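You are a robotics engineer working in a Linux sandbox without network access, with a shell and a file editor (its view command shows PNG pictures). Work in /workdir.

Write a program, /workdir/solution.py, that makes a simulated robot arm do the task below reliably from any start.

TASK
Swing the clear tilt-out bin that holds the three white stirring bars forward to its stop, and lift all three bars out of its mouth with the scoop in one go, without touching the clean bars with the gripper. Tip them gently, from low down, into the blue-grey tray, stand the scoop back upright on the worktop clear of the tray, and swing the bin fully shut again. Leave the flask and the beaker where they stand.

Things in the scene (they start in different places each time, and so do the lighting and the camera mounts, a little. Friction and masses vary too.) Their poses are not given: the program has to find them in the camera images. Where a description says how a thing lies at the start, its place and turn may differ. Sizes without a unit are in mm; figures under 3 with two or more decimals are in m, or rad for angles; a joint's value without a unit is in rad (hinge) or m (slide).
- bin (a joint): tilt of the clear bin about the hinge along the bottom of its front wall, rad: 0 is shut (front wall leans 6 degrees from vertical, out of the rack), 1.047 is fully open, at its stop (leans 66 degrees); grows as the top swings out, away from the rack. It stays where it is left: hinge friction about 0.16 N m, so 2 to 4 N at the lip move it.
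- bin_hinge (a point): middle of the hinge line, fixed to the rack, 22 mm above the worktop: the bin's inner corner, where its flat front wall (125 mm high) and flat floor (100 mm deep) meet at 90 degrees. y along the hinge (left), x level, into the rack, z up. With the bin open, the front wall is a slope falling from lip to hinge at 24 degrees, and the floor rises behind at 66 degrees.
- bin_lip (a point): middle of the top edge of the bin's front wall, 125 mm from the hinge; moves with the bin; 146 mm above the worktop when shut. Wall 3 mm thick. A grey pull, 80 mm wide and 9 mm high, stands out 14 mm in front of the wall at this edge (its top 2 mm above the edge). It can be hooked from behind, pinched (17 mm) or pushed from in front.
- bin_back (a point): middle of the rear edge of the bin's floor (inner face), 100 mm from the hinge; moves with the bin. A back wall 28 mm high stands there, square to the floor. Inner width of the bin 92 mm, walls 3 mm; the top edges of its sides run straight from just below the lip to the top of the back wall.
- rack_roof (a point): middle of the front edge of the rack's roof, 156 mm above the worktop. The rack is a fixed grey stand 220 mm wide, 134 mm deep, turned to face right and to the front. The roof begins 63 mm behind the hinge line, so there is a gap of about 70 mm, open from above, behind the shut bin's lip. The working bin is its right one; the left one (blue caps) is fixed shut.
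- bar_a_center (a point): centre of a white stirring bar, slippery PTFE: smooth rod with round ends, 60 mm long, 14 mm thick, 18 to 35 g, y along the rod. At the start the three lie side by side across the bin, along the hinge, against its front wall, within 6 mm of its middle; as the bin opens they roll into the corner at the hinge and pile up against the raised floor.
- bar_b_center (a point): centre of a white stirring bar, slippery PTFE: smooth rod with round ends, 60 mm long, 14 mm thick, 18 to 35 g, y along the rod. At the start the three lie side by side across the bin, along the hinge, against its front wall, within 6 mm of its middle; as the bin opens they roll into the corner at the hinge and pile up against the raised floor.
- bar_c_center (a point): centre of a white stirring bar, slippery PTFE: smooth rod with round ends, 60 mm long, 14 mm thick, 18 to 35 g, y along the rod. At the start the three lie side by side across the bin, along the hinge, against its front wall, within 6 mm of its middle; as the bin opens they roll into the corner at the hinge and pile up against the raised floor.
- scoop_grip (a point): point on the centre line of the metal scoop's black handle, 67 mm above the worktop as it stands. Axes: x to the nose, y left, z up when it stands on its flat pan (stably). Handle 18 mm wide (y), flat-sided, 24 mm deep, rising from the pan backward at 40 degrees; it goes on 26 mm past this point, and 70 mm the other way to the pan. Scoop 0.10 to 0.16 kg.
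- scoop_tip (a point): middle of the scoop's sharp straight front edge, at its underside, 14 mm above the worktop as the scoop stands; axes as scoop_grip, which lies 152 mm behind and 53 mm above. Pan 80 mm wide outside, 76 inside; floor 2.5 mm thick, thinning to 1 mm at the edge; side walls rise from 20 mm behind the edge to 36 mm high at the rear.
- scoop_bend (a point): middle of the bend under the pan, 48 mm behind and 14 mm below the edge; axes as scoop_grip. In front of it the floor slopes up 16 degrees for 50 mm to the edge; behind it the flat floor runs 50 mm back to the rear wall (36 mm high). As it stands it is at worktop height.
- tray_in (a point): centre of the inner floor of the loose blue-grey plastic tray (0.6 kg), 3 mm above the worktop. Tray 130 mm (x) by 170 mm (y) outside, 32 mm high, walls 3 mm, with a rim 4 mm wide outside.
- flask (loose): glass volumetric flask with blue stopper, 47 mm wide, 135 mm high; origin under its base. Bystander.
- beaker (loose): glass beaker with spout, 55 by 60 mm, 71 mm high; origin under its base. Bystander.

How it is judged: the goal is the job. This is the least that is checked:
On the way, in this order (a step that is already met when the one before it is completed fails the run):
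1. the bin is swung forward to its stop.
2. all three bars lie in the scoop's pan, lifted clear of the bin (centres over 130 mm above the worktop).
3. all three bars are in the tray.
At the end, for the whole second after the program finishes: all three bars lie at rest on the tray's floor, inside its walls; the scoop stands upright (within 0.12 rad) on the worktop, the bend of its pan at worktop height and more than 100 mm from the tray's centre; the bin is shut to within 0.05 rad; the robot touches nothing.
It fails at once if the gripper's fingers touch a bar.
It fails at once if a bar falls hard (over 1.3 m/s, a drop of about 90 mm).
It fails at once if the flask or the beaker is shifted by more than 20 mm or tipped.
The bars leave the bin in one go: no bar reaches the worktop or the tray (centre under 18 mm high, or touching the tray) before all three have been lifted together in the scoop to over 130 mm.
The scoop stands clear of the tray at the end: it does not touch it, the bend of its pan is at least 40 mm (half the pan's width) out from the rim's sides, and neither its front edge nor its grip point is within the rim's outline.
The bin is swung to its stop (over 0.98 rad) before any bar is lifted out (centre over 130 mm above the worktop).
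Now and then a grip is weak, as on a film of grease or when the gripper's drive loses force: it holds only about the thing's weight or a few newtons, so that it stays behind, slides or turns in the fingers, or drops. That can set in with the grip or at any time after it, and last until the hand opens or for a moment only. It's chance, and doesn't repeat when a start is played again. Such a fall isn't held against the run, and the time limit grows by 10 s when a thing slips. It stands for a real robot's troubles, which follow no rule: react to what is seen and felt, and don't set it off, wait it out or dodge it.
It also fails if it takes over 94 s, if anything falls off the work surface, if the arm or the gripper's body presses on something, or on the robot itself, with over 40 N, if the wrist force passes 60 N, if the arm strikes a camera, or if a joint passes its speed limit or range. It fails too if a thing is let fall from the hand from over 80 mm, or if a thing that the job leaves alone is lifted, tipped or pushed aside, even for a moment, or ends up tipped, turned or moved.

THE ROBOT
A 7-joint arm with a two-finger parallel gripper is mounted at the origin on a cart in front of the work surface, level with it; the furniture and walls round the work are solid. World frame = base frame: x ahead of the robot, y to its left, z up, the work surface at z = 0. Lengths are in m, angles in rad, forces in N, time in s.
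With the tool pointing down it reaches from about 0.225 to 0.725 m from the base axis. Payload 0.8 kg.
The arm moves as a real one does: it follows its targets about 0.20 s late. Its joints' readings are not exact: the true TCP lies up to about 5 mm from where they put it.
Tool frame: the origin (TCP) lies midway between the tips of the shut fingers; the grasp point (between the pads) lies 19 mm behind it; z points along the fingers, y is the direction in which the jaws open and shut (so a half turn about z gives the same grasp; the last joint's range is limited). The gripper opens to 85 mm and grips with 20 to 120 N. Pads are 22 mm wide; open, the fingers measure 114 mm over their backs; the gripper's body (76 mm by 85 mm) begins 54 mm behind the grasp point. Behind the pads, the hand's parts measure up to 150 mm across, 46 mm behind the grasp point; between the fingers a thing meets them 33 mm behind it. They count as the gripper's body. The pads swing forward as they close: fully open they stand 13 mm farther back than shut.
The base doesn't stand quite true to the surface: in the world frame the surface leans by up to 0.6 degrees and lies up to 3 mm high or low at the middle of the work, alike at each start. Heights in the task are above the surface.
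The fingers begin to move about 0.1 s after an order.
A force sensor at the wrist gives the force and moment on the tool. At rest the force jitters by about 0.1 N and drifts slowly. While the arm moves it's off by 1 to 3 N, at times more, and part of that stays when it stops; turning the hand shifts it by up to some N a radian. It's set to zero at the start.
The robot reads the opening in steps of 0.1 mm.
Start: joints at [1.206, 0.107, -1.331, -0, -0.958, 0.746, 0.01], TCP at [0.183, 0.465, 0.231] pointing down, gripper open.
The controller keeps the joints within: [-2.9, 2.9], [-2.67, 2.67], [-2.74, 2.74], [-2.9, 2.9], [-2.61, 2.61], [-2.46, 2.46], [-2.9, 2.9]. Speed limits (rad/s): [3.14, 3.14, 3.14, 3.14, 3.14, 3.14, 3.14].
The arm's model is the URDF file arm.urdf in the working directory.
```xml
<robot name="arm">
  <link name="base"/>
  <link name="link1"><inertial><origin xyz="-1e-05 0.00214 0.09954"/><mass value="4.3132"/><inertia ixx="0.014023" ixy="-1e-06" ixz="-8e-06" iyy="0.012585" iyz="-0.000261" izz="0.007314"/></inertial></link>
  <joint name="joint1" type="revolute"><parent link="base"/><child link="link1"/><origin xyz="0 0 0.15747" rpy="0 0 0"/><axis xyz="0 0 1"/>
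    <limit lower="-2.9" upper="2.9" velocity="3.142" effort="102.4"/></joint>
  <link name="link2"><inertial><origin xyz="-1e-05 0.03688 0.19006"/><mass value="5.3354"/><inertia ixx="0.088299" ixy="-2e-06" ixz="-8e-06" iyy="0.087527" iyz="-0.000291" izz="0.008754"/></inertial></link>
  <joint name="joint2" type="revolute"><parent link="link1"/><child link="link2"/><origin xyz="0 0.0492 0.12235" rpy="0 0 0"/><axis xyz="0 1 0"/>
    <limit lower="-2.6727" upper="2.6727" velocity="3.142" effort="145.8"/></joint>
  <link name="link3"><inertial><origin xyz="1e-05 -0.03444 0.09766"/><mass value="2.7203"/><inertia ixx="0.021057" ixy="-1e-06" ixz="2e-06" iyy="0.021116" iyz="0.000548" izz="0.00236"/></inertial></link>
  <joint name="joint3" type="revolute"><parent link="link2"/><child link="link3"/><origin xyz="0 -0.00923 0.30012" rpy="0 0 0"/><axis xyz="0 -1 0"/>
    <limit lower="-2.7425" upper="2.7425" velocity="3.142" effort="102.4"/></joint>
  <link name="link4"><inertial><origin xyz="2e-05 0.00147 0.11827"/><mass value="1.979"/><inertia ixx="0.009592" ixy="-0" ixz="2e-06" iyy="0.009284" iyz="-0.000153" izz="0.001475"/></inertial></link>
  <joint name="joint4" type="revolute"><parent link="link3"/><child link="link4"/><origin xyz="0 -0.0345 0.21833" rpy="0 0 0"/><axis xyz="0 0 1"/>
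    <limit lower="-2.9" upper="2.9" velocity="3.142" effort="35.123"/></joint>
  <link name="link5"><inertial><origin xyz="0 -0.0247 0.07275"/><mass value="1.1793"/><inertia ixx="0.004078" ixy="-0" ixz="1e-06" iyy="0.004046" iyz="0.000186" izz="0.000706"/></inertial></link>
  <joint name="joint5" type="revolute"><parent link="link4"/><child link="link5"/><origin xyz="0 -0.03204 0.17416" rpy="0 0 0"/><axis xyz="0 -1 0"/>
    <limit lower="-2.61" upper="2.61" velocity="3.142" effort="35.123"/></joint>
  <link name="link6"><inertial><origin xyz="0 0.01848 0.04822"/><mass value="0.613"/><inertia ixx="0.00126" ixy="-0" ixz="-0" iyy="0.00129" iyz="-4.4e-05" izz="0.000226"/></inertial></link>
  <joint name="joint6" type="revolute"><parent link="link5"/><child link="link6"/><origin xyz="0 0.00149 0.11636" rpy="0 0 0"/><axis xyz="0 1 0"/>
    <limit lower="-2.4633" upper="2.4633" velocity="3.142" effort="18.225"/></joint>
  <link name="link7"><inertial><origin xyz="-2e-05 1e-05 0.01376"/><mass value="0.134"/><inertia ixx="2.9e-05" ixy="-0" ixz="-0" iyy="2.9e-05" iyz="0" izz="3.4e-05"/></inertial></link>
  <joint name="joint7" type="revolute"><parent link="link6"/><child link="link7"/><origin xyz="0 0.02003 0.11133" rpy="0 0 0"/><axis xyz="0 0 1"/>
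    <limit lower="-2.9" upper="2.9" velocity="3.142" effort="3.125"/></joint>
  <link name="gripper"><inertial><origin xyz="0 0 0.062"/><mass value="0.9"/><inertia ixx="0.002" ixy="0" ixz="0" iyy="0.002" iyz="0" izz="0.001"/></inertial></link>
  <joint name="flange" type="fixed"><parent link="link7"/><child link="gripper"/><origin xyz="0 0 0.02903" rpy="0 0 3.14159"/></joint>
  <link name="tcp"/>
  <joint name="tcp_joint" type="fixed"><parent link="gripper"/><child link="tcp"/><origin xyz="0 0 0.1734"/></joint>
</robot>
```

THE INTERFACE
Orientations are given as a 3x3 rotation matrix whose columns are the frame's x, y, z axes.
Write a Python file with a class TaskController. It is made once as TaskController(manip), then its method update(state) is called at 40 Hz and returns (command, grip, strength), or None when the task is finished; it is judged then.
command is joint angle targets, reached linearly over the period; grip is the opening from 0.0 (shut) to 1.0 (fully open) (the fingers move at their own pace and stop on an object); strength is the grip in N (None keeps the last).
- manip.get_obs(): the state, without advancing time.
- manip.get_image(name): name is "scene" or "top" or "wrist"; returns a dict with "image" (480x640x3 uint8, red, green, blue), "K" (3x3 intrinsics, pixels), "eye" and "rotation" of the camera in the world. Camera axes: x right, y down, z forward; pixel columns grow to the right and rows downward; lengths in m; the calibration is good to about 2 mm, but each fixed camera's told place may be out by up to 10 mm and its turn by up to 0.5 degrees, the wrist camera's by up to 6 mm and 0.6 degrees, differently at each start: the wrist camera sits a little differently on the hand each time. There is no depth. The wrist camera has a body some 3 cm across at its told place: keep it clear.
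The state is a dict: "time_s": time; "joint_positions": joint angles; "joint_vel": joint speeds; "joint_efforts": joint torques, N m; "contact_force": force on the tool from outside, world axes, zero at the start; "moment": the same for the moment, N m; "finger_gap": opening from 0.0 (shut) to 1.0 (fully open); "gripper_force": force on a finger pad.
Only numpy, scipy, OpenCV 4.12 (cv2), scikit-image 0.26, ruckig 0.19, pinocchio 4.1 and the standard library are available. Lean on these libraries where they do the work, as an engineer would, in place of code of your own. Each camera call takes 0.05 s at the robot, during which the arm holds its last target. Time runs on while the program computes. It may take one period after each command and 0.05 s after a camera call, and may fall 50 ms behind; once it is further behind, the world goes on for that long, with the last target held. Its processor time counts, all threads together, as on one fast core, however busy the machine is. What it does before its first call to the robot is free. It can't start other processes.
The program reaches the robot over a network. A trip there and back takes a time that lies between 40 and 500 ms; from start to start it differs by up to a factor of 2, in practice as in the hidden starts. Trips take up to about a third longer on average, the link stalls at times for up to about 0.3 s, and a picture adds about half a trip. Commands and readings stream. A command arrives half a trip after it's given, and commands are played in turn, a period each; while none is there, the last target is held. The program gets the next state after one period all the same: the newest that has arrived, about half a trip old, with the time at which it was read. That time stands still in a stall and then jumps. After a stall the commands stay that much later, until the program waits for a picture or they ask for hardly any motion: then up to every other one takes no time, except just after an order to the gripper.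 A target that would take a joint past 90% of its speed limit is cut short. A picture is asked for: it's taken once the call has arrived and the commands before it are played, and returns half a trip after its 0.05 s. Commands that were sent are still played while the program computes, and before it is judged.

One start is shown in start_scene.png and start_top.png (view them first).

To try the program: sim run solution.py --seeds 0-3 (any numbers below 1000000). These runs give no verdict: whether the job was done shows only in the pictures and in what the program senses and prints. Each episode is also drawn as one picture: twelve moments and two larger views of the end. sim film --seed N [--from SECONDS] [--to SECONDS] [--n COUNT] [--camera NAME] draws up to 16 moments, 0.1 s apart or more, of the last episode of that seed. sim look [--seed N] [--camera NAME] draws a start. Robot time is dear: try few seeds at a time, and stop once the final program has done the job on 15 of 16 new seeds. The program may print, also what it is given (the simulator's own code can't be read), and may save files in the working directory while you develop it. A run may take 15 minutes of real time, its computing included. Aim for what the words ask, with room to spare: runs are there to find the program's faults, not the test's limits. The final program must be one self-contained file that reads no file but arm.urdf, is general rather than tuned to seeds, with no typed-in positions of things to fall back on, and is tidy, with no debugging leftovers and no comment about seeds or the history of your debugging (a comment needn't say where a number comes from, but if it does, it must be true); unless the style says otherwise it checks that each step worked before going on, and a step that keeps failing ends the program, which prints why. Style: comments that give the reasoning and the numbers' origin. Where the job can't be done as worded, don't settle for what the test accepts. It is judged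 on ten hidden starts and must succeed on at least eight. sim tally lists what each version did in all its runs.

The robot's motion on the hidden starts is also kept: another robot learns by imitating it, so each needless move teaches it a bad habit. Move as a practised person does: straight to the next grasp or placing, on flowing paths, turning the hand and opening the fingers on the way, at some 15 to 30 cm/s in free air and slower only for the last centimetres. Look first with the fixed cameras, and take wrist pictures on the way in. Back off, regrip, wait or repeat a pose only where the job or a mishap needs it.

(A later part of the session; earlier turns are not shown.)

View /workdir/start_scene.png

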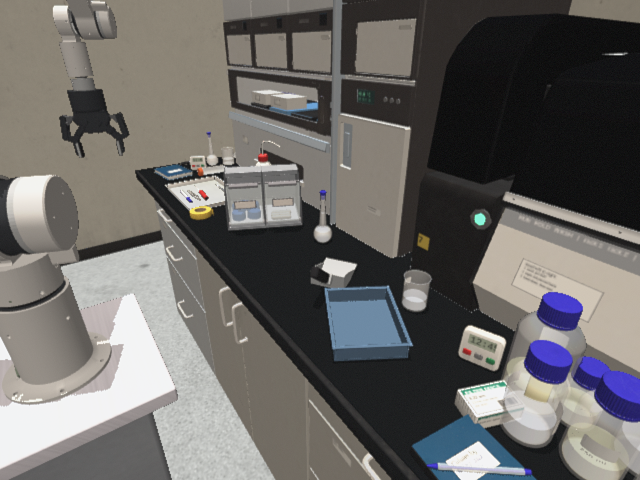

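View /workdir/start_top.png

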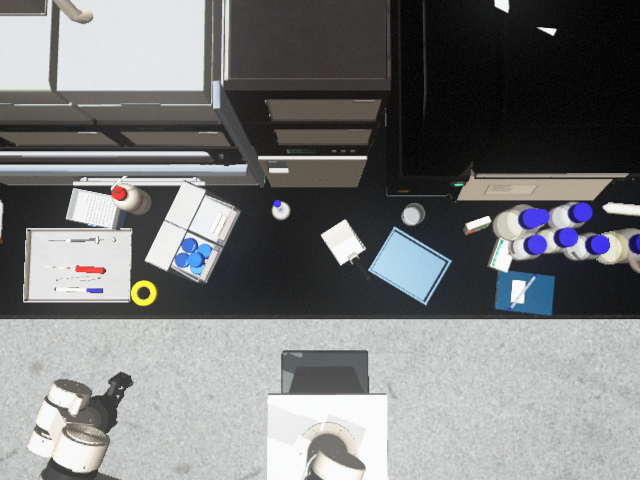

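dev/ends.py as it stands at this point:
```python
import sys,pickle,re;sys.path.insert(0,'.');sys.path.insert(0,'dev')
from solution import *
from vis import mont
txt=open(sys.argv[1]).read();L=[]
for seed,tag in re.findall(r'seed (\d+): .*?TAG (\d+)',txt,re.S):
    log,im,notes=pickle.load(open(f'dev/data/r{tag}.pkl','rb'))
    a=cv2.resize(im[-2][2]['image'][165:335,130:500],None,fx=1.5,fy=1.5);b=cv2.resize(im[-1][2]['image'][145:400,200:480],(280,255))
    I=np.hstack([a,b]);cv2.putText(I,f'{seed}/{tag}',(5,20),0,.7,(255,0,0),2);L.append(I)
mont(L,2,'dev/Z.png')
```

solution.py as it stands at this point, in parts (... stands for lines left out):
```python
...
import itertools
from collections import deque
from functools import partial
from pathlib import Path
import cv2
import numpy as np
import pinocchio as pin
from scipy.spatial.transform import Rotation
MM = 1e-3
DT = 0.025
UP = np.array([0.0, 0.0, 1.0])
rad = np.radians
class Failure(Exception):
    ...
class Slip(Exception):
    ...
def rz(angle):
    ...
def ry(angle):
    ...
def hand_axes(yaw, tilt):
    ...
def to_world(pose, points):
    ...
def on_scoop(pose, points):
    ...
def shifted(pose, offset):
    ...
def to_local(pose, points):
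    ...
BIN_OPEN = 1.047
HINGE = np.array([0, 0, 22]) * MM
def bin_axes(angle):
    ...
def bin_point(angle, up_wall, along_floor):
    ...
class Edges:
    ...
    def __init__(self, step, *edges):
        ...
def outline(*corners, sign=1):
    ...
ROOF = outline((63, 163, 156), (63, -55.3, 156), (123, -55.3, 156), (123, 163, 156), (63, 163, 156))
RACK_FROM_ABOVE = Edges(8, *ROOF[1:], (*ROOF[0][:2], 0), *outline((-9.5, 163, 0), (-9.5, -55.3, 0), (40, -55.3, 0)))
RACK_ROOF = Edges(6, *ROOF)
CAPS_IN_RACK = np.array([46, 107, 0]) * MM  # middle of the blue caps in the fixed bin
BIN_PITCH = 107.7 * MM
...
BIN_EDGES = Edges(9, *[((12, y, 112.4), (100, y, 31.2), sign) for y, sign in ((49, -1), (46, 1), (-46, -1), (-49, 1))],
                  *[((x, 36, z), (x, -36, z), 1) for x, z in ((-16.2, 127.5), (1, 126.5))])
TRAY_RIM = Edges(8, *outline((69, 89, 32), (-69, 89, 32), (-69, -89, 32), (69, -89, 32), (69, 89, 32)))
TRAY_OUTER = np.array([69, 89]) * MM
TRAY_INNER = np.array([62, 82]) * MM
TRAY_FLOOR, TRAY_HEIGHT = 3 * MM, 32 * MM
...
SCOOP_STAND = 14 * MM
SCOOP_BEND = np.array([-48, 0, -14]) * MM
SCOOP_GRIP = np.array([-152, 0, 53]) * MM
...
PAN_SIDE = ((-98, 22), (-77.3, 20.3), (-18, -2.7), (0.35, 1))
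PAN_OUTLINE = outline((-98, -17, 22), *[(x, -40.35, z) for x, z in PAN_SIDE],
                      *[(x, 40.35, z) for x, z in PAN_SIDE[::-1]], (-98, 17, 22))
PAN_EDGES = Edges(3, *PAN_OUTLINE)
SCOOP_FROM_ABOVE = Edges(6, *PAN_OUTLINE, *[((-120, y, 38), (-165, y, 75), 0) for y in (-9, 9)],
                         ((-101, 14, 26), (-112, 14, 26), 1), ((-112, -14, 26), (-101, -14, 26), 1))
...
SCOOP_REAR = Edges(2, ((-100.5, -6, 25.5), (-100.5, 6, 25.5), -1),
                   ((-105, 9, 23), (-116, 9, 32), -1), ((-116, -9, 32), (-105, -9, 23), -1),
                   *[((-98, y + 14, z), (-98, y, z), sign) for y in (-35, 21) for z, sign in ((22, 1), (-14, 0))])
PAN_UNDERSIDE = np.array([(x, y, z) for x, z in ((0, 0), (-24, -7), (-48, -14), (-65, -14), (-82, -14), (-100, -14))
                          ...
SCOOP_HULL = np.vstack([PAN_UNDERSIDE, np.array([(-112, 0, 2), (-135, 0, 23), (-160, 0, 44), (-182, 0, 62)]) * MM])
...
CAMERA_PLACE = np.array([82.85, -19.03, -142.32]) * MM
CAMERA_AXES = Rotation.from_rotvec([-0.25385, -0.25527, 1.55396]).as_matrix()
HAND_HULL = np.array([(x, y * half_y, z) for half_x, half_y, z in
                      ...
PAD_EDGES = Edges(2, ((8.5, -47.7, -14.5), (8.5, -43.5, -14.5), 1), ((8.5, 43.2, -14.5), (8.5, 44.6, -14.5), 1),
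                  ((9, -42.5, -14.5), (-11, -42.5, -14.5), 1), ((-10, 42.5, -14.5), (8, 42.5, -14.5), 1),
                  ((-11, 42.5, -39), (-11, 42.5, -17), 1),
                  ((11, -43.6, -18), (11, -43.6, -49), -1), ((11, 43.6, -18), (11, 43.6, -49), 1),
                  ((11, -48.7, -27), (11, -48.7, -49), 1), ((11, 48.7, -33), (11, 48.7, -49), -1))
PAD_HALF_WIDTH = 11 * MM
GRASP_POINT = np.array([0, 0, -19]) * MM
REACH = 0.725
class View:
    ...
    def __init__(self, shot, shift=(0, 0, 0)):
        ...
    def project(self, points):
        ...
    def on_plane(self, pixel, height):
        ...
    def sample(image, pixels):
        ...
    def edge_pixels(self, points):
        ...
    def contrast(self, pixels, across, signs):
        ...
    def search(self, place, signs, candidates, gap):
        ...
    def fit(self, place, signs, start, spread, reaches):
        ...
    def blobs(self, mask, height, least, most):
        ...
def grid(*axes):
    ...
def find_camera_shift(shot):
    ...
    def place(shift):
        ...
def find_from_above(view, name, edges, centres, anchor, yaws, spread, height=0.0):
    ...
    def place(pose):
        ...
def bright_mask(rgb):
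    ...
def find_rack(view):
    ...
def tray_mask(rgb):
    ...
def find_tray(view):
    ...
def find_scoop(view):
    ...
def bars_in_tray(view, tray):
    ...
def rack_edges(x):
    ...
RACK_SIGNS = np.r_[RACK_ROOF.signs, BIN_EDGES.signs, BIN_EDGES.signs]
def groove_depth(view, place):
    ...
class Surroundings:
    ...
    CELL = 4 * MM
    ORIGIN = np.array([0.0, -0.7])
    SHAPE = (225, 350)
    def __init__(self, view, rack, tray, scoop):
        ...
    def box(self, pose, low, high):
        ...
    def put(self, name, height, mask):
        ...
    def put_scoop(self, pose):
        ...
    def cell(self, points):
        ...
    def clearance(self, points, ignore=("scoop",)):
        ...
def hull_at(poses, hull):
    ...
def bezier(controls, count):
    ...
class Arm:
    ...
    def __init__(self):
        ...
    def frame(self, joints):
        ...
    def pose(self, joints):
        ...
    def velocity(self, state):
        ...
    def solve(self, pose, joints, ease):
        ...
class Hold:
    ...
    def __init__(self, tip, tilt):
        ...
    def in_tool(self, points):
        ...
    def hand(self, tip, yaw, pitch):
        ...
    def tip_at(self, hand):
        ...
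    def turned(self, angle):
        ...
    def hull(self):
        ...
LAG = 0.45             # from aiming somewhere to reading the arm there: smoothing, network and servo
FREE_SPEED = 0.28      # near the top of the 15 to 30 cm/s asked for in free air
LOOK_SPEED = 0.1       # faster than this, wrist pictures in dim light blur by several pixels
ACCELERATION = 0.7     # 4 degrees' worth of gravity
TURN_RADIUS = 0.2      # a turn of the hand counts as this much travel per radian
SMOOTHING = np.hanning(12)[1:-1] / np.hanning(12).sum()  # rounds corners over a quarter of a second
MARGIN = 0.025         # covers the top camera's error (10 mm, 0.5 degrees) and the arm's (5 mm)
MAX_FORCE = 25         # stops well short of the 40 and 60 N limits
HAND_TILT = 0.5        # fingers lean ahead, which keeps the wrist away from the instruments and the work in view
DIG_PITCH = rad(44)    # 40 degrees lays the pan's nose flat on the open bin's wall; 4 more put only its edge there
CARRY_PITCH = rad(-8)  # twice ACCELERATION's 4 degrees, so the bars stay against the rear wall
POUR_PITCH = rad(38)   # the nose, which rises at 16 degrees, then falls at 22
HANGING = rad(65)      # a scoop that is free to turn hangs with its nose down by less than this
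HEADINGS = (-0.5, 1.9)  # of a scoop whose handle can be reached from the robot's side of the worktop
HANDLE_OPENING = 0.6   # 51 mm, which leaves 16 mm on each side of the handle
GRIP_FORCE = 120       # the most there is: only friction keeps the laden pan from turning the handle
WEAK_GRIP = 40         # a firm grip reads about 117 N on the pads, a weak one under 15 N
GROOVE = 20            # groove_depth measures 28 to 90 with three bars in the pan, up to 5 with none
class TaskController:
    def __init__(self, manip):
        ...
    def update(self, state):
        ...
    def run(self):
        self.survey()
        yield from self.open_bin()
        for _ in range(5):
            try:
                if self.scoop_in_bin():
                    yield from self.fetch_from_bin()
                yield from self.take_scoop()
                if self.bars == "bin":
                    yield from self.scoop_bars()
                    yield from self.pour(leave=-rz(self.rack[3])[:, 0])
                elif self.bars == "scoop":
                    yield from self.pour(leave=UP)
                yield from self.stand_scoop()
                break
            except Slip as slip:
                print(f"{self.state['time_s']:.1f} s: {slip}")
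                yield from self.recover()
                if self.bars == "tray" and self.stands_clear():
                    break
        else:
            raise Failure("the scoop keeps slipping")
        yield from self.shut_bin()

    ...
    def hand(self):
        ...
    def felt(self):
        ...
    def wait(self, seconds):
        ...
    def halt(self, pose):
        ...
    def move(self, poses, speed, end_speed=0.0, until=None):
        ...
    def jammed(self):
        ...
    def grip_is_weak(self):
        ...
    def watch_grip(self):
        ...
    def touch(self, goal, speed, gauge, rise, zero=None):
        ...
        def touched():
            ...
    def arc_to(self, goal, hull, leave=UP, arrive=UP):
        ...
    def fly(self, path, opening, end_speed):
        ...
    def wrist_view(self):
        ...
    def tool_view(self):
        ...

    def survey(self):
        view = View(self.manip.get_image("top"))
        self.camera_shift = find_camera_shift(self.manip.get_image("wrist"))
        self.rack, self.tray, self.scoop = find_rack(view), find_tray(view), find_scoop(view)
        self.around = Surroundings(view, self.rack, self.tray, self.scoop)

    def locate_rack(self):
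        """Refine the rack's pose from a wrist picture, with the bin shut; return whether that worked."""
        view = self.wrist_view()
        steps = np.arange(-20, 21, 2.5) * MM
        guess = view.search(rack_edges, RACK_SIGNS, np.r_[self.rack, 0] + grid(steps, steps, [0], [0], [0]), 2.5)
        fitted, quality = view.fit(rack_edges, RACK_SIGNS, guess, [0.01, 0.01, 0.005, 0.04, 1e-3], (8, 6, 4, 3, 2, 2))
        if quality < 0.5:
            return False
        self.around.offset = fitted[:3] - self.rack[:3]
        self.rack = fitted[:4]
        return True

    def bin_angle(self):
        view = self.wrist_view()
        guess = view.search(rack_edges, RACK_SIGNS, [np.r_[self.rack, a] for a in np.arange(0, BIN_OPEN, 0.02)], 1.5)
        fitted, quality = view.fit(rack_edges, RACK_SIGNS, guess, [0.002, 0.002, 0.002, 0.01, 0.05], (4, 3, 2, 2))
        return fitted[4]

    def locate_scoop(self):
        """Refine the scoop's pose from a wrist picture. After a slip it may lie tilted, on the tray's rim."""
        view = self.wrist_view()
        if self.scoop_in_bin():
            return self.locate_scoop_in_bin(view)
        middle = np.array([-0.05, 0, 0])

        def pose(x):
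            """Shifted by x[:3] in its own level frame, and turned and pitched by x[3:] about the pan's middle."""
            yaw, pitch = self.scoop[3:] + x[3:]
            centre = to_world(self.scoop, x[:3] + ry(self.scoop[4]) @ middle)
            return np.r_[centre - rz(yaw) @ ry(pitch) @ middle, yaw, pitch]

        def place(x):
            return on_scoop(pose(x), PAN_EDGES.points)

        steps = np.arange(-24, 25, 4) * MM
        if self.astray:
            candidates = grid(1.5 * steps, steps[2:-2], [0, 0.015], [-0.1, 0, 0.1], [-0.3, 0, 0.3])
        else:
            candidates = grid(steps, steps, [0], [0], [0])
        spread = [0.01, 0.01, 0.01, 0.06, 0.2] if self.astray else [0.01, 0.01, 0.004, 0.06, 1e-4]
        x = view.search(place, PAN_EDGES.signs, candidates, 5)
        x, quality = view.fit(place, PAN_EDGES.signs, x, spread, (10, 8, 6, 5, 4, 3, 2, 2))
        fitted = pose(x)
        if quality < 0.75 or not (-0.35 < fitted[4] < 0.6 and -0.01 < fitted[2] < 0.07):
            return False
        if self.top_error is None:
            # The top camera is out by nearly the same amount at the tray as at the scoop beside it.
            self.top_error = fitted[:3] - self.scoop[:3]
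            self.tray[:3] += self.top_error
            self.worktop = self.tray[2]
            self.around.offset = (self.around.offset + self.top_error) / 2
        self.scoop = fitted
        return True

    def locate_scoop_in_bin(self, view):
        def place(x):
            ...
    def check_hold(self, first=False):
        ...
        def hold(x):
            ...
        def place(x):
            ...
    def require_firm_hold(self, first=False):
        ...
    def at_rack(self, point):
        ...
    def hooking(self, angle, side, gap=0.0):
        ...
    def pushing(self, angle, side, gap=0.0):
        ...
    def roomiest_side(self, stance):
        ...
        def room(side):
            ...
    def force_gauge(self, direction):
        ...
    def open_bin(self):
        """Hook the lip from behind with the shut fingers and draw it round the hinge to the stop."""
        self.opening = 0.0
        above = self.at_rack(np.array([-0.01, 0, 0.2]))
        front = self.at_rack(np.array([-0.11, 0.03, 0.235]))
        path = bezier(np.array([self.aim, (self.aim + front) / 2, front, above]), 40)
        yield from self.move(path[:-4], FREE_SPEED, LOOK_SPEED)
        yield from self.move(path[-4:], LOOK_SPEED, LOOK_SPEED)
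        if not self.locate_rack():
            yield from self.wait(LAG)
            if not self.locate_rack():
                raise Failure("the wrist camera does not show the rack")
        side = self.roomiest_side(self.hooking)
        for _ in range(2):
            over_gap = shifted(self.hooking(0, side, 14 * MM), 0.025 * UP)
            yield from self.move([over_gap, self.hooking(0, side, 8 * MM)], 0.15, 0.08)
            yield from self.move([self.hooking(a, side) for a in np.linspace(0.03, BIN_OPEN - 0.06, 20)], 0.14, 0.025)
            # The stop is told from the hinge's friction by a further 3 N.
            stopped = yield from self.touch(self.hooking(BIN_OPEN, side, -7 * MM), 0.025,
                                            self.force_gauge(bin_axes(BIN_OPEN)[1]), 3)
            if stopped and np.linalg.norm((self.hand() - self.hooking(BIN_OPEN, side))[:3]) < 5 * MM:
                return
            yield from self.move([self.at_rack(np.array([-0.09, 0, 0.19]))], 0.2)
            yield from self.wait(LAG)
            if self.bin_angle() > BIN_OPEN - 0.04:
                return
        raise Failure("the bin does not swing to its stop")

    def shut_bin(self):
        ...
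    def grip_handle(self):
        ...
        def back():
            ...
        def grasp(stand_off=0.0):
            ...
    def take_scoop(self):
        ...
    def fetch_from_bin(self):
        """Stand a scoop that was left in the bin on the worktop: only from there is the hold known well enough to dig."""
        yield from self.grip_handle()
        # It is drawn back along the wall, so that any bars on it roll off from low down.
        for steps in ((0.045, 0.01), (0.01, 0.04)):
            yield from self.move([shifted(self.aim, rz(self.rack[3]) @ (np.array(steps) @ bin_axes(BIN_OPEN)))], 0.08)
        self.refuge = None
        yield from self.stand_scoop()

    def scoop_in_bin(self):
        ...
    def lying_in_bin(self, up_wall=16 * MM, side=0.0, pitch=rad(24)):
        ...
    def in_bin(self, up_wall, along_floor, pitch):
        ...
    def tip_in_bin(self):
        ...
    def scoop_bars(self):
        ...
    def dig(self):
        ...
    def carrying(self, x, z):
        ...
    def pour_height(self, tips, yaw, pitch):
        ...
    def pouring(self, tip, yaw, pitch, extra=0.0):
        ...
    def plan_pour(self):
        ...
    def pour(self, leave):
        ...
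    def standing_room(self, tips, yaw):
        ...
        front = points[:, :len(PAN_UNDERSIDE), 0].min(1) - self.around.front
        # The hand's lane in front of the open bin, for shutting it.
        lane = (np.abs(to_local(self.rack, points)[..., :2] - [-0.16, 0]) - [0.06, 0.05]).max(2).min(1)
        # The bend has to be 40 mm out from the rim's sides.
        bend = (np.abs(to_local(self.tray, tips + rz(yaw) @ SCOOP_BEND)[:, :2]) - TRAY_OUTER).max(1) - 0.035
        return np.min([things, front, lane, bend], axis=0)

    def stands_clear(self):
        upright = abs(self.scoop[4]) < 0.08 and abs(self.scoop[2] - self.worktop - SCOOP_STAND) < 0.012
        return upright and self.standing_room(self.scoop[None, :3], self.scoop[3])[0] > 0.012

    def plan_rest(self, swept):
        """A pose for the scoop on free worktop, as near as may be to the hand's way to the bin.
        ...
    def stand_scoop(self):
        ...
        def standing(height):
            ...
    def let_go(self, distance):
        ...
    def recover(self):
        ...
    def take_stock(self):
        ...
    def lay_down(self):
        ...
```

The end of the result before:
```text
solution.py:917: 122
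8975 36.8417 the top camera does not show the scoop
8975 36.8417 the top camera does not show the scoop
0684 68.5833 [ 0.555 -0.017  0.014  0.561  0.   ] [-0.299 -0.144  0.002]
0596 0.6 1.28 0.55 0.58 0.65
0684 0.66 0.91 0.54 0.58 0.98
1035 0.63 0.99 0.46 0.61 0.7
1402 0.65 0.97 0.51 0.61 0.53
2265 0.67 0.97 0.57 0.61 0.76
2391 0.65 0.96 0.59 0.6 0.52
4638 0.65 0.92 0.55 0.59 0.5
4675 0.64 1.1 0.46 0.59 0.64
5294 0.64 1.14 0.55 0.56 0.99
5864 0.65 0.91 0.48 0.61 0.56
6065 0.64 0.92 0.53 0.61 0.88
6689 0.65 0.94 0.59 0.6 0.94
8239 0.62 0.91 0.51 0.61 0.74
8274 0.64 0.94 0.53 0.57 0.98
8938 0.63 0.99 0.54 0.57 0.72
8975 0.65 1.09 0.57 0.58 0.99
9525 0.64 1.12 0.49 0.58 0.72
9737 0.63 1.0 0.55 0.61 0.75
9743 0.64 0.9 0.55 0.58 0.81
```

```bash
cd /workdir && sed -i 's/"""Stand a scoop that was left in the bin on the worktop: only from there is the hold known well enough to dig."""/"""Stand a scoop that was left in the bin on the worktop: only a grip taken there is exact enough to dig."""/' solution.py && cat >> dev/log.py <<'E'
def hook(name):
    f=getattr(S.TaskController,name)
    def g(s,*a,**k):
        if name in('locate_scoop','locate_rack','bin_angle','stands_clear'):
            r=f(s,*a,**k);s.note(name,r,*([s.scoop] if name=='locate_scoop' else []));return r
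        s.note(name);return f(s,*a,**k)
    setattr(TaskController,name,g)
for n in 'take_scoop fetch_from_bin dig pour stand_scoop shut_bin recover take_stock lay_down locate_scoop locate_rack bin_angle stands_clear'.split(): hook(n)
_g=S.groove_depth
def gd(*a):
    r=_g(*a);print('   groove',r);return r
S.groove_depth=gd
E
echo '{"8975":["dig",4.3,99,0.215],"0684":["dig",2.0,99,0.211],"4638":["dig",5.3,99,0.212]}' > dev/emu.json
sim run dev/log.py --seeds 9,15,18 > dev/o1.txt; grep -v "drawn\|printed" dev/o1.txt | cut -c1-150; python3 dev/ends.py dev/o1.txt
```

View /workdir/dev/Z.png

```text
seed 9: stopped at 23.08 s: joint 7 passed its speed limit (23.08 s, 0.27 s of it while the program computed)
  peaks (forces smoothed over 0.04 s; joint_speed as a share of its limit): {'wrist_N': 12.8, 'joint_speed': 1.19}
    2.62 locate_rack True
    5.00 take_scoop
    7.78 locate_scoop True [ 0.534 -0.198  0.023  0.995 -0.   ]
    11.39 dig
    15.70 EMU ['dig', 4.3, 99, 0.215]
    16.0 s: the fingers have lost their force
    15.97 recover
    17.82 locate_scoop True [0.605 0.26  0.023 1.099 0.682]
    17.82 fetch_from_bin
    18.98 locate_scoop True [0.604 0.26  0.024 1.099 0.676]
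    22.31 stand_scoop
seed 15: ran (46.55 s, 0.23 s of it while the program computed)
  peaks (forces smoothed over 0.04 s; joint_speed as a share of its limit): {'wrist_N': 15.1, 'joint_speed': 0.68}
    2.51 locate_rack True
    4.81 take_scoop
    6.57 locate_scoop True [0.575 0.037 0.018 0.989 0.   ]
    10.03 dig
    12.03 EMU ['dig', 2.0, 99, 0.211]
    12.4 s: the fingers have lost their force
    12.36 recover
    14.76 locate_scoop True [0.586 0.285 0.035 0.912 0.39 ]
    14.76 fetch_from_bin
    18.63 stand_scoop
    22.45 locate_scoop True [ 0.628 -0.016  0.017 -0.392  0.004]
    22.45 stands_clear True
    22.45 take_scoop
    26.27 dig
       groove 65.0
    32.80 pour
       groove 2.0
    37.17 stand_scoop
    40.48 locate_scoop True [0.554 0.011 0.018 0.652 0.   ]
    40.48 stands_clear True
    40.48 shut_bin
    44.72 bin_angle -0.006
    TAG 0684 slow ticks [(0.0, 0.12), (14.8, 0.15), (22.4, 0.14), (37.2, 0.05)]
seed 18: ran (47.72 s, 0.17 s of it while the program computed)
  peaks (forces smoothed over 0.04 s; joint_speed as a share of its limit): {'wrist_N': 13.97, 'joint_speed': 0.41}
    2.30 locate_rack True
    4.95 take_scoop
    6.78 locate_scoop True [ 0.589 -0.001  0.019  0.503 -0.   ]
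    9.69 dig
    15.01 EMU ['dig', 5.3, 99, 0.212]
    15.3 s: the fingers have lost their force
    15.26 recover
    18.08 locate_scoop True [0.577 0.282 0.036 0.919 0.403]
    18.08 fetch_from_bin
    21.92 stand_scoop
    25.44 locate_scoop True [0.601 0.045 0.019 0.654 0.002]
    25.44 stands_clear True
    25.44 take_scoop
    28.73 dig
       groove 69.0
    35.30 pour
       groove 3.0
    39.10 stand_scoop
    41.82 locate_scoop True [ 0.573 -0.045  0.019  0.392  0.   ]
    41.82 stands_clear True
    41.82 shut_bin
    45.98 bin_angle -0.002
    TAG 4638 slow ticks [(0.0, 0.11), (18.1, 0.17), (21.9, 0.04), (25.4, 0.12), (39.1, 0.06), (41.8, 0.04)]
3 run
```

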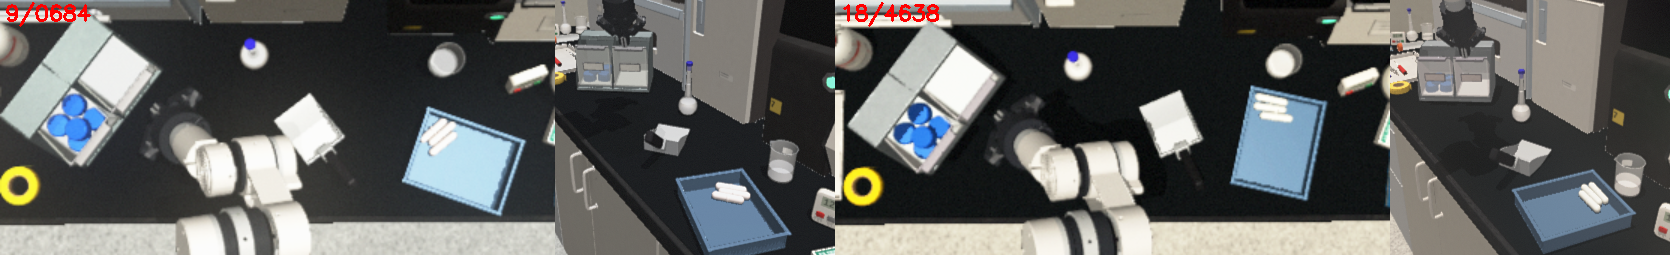

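```bash
cd /workdir && sim film --seed 9 --from 20 --to 23.1 --n 12
```

```text
picture: /workdir/pics/part_6_9.png
```

View /workdir/pics/part_6_9.png

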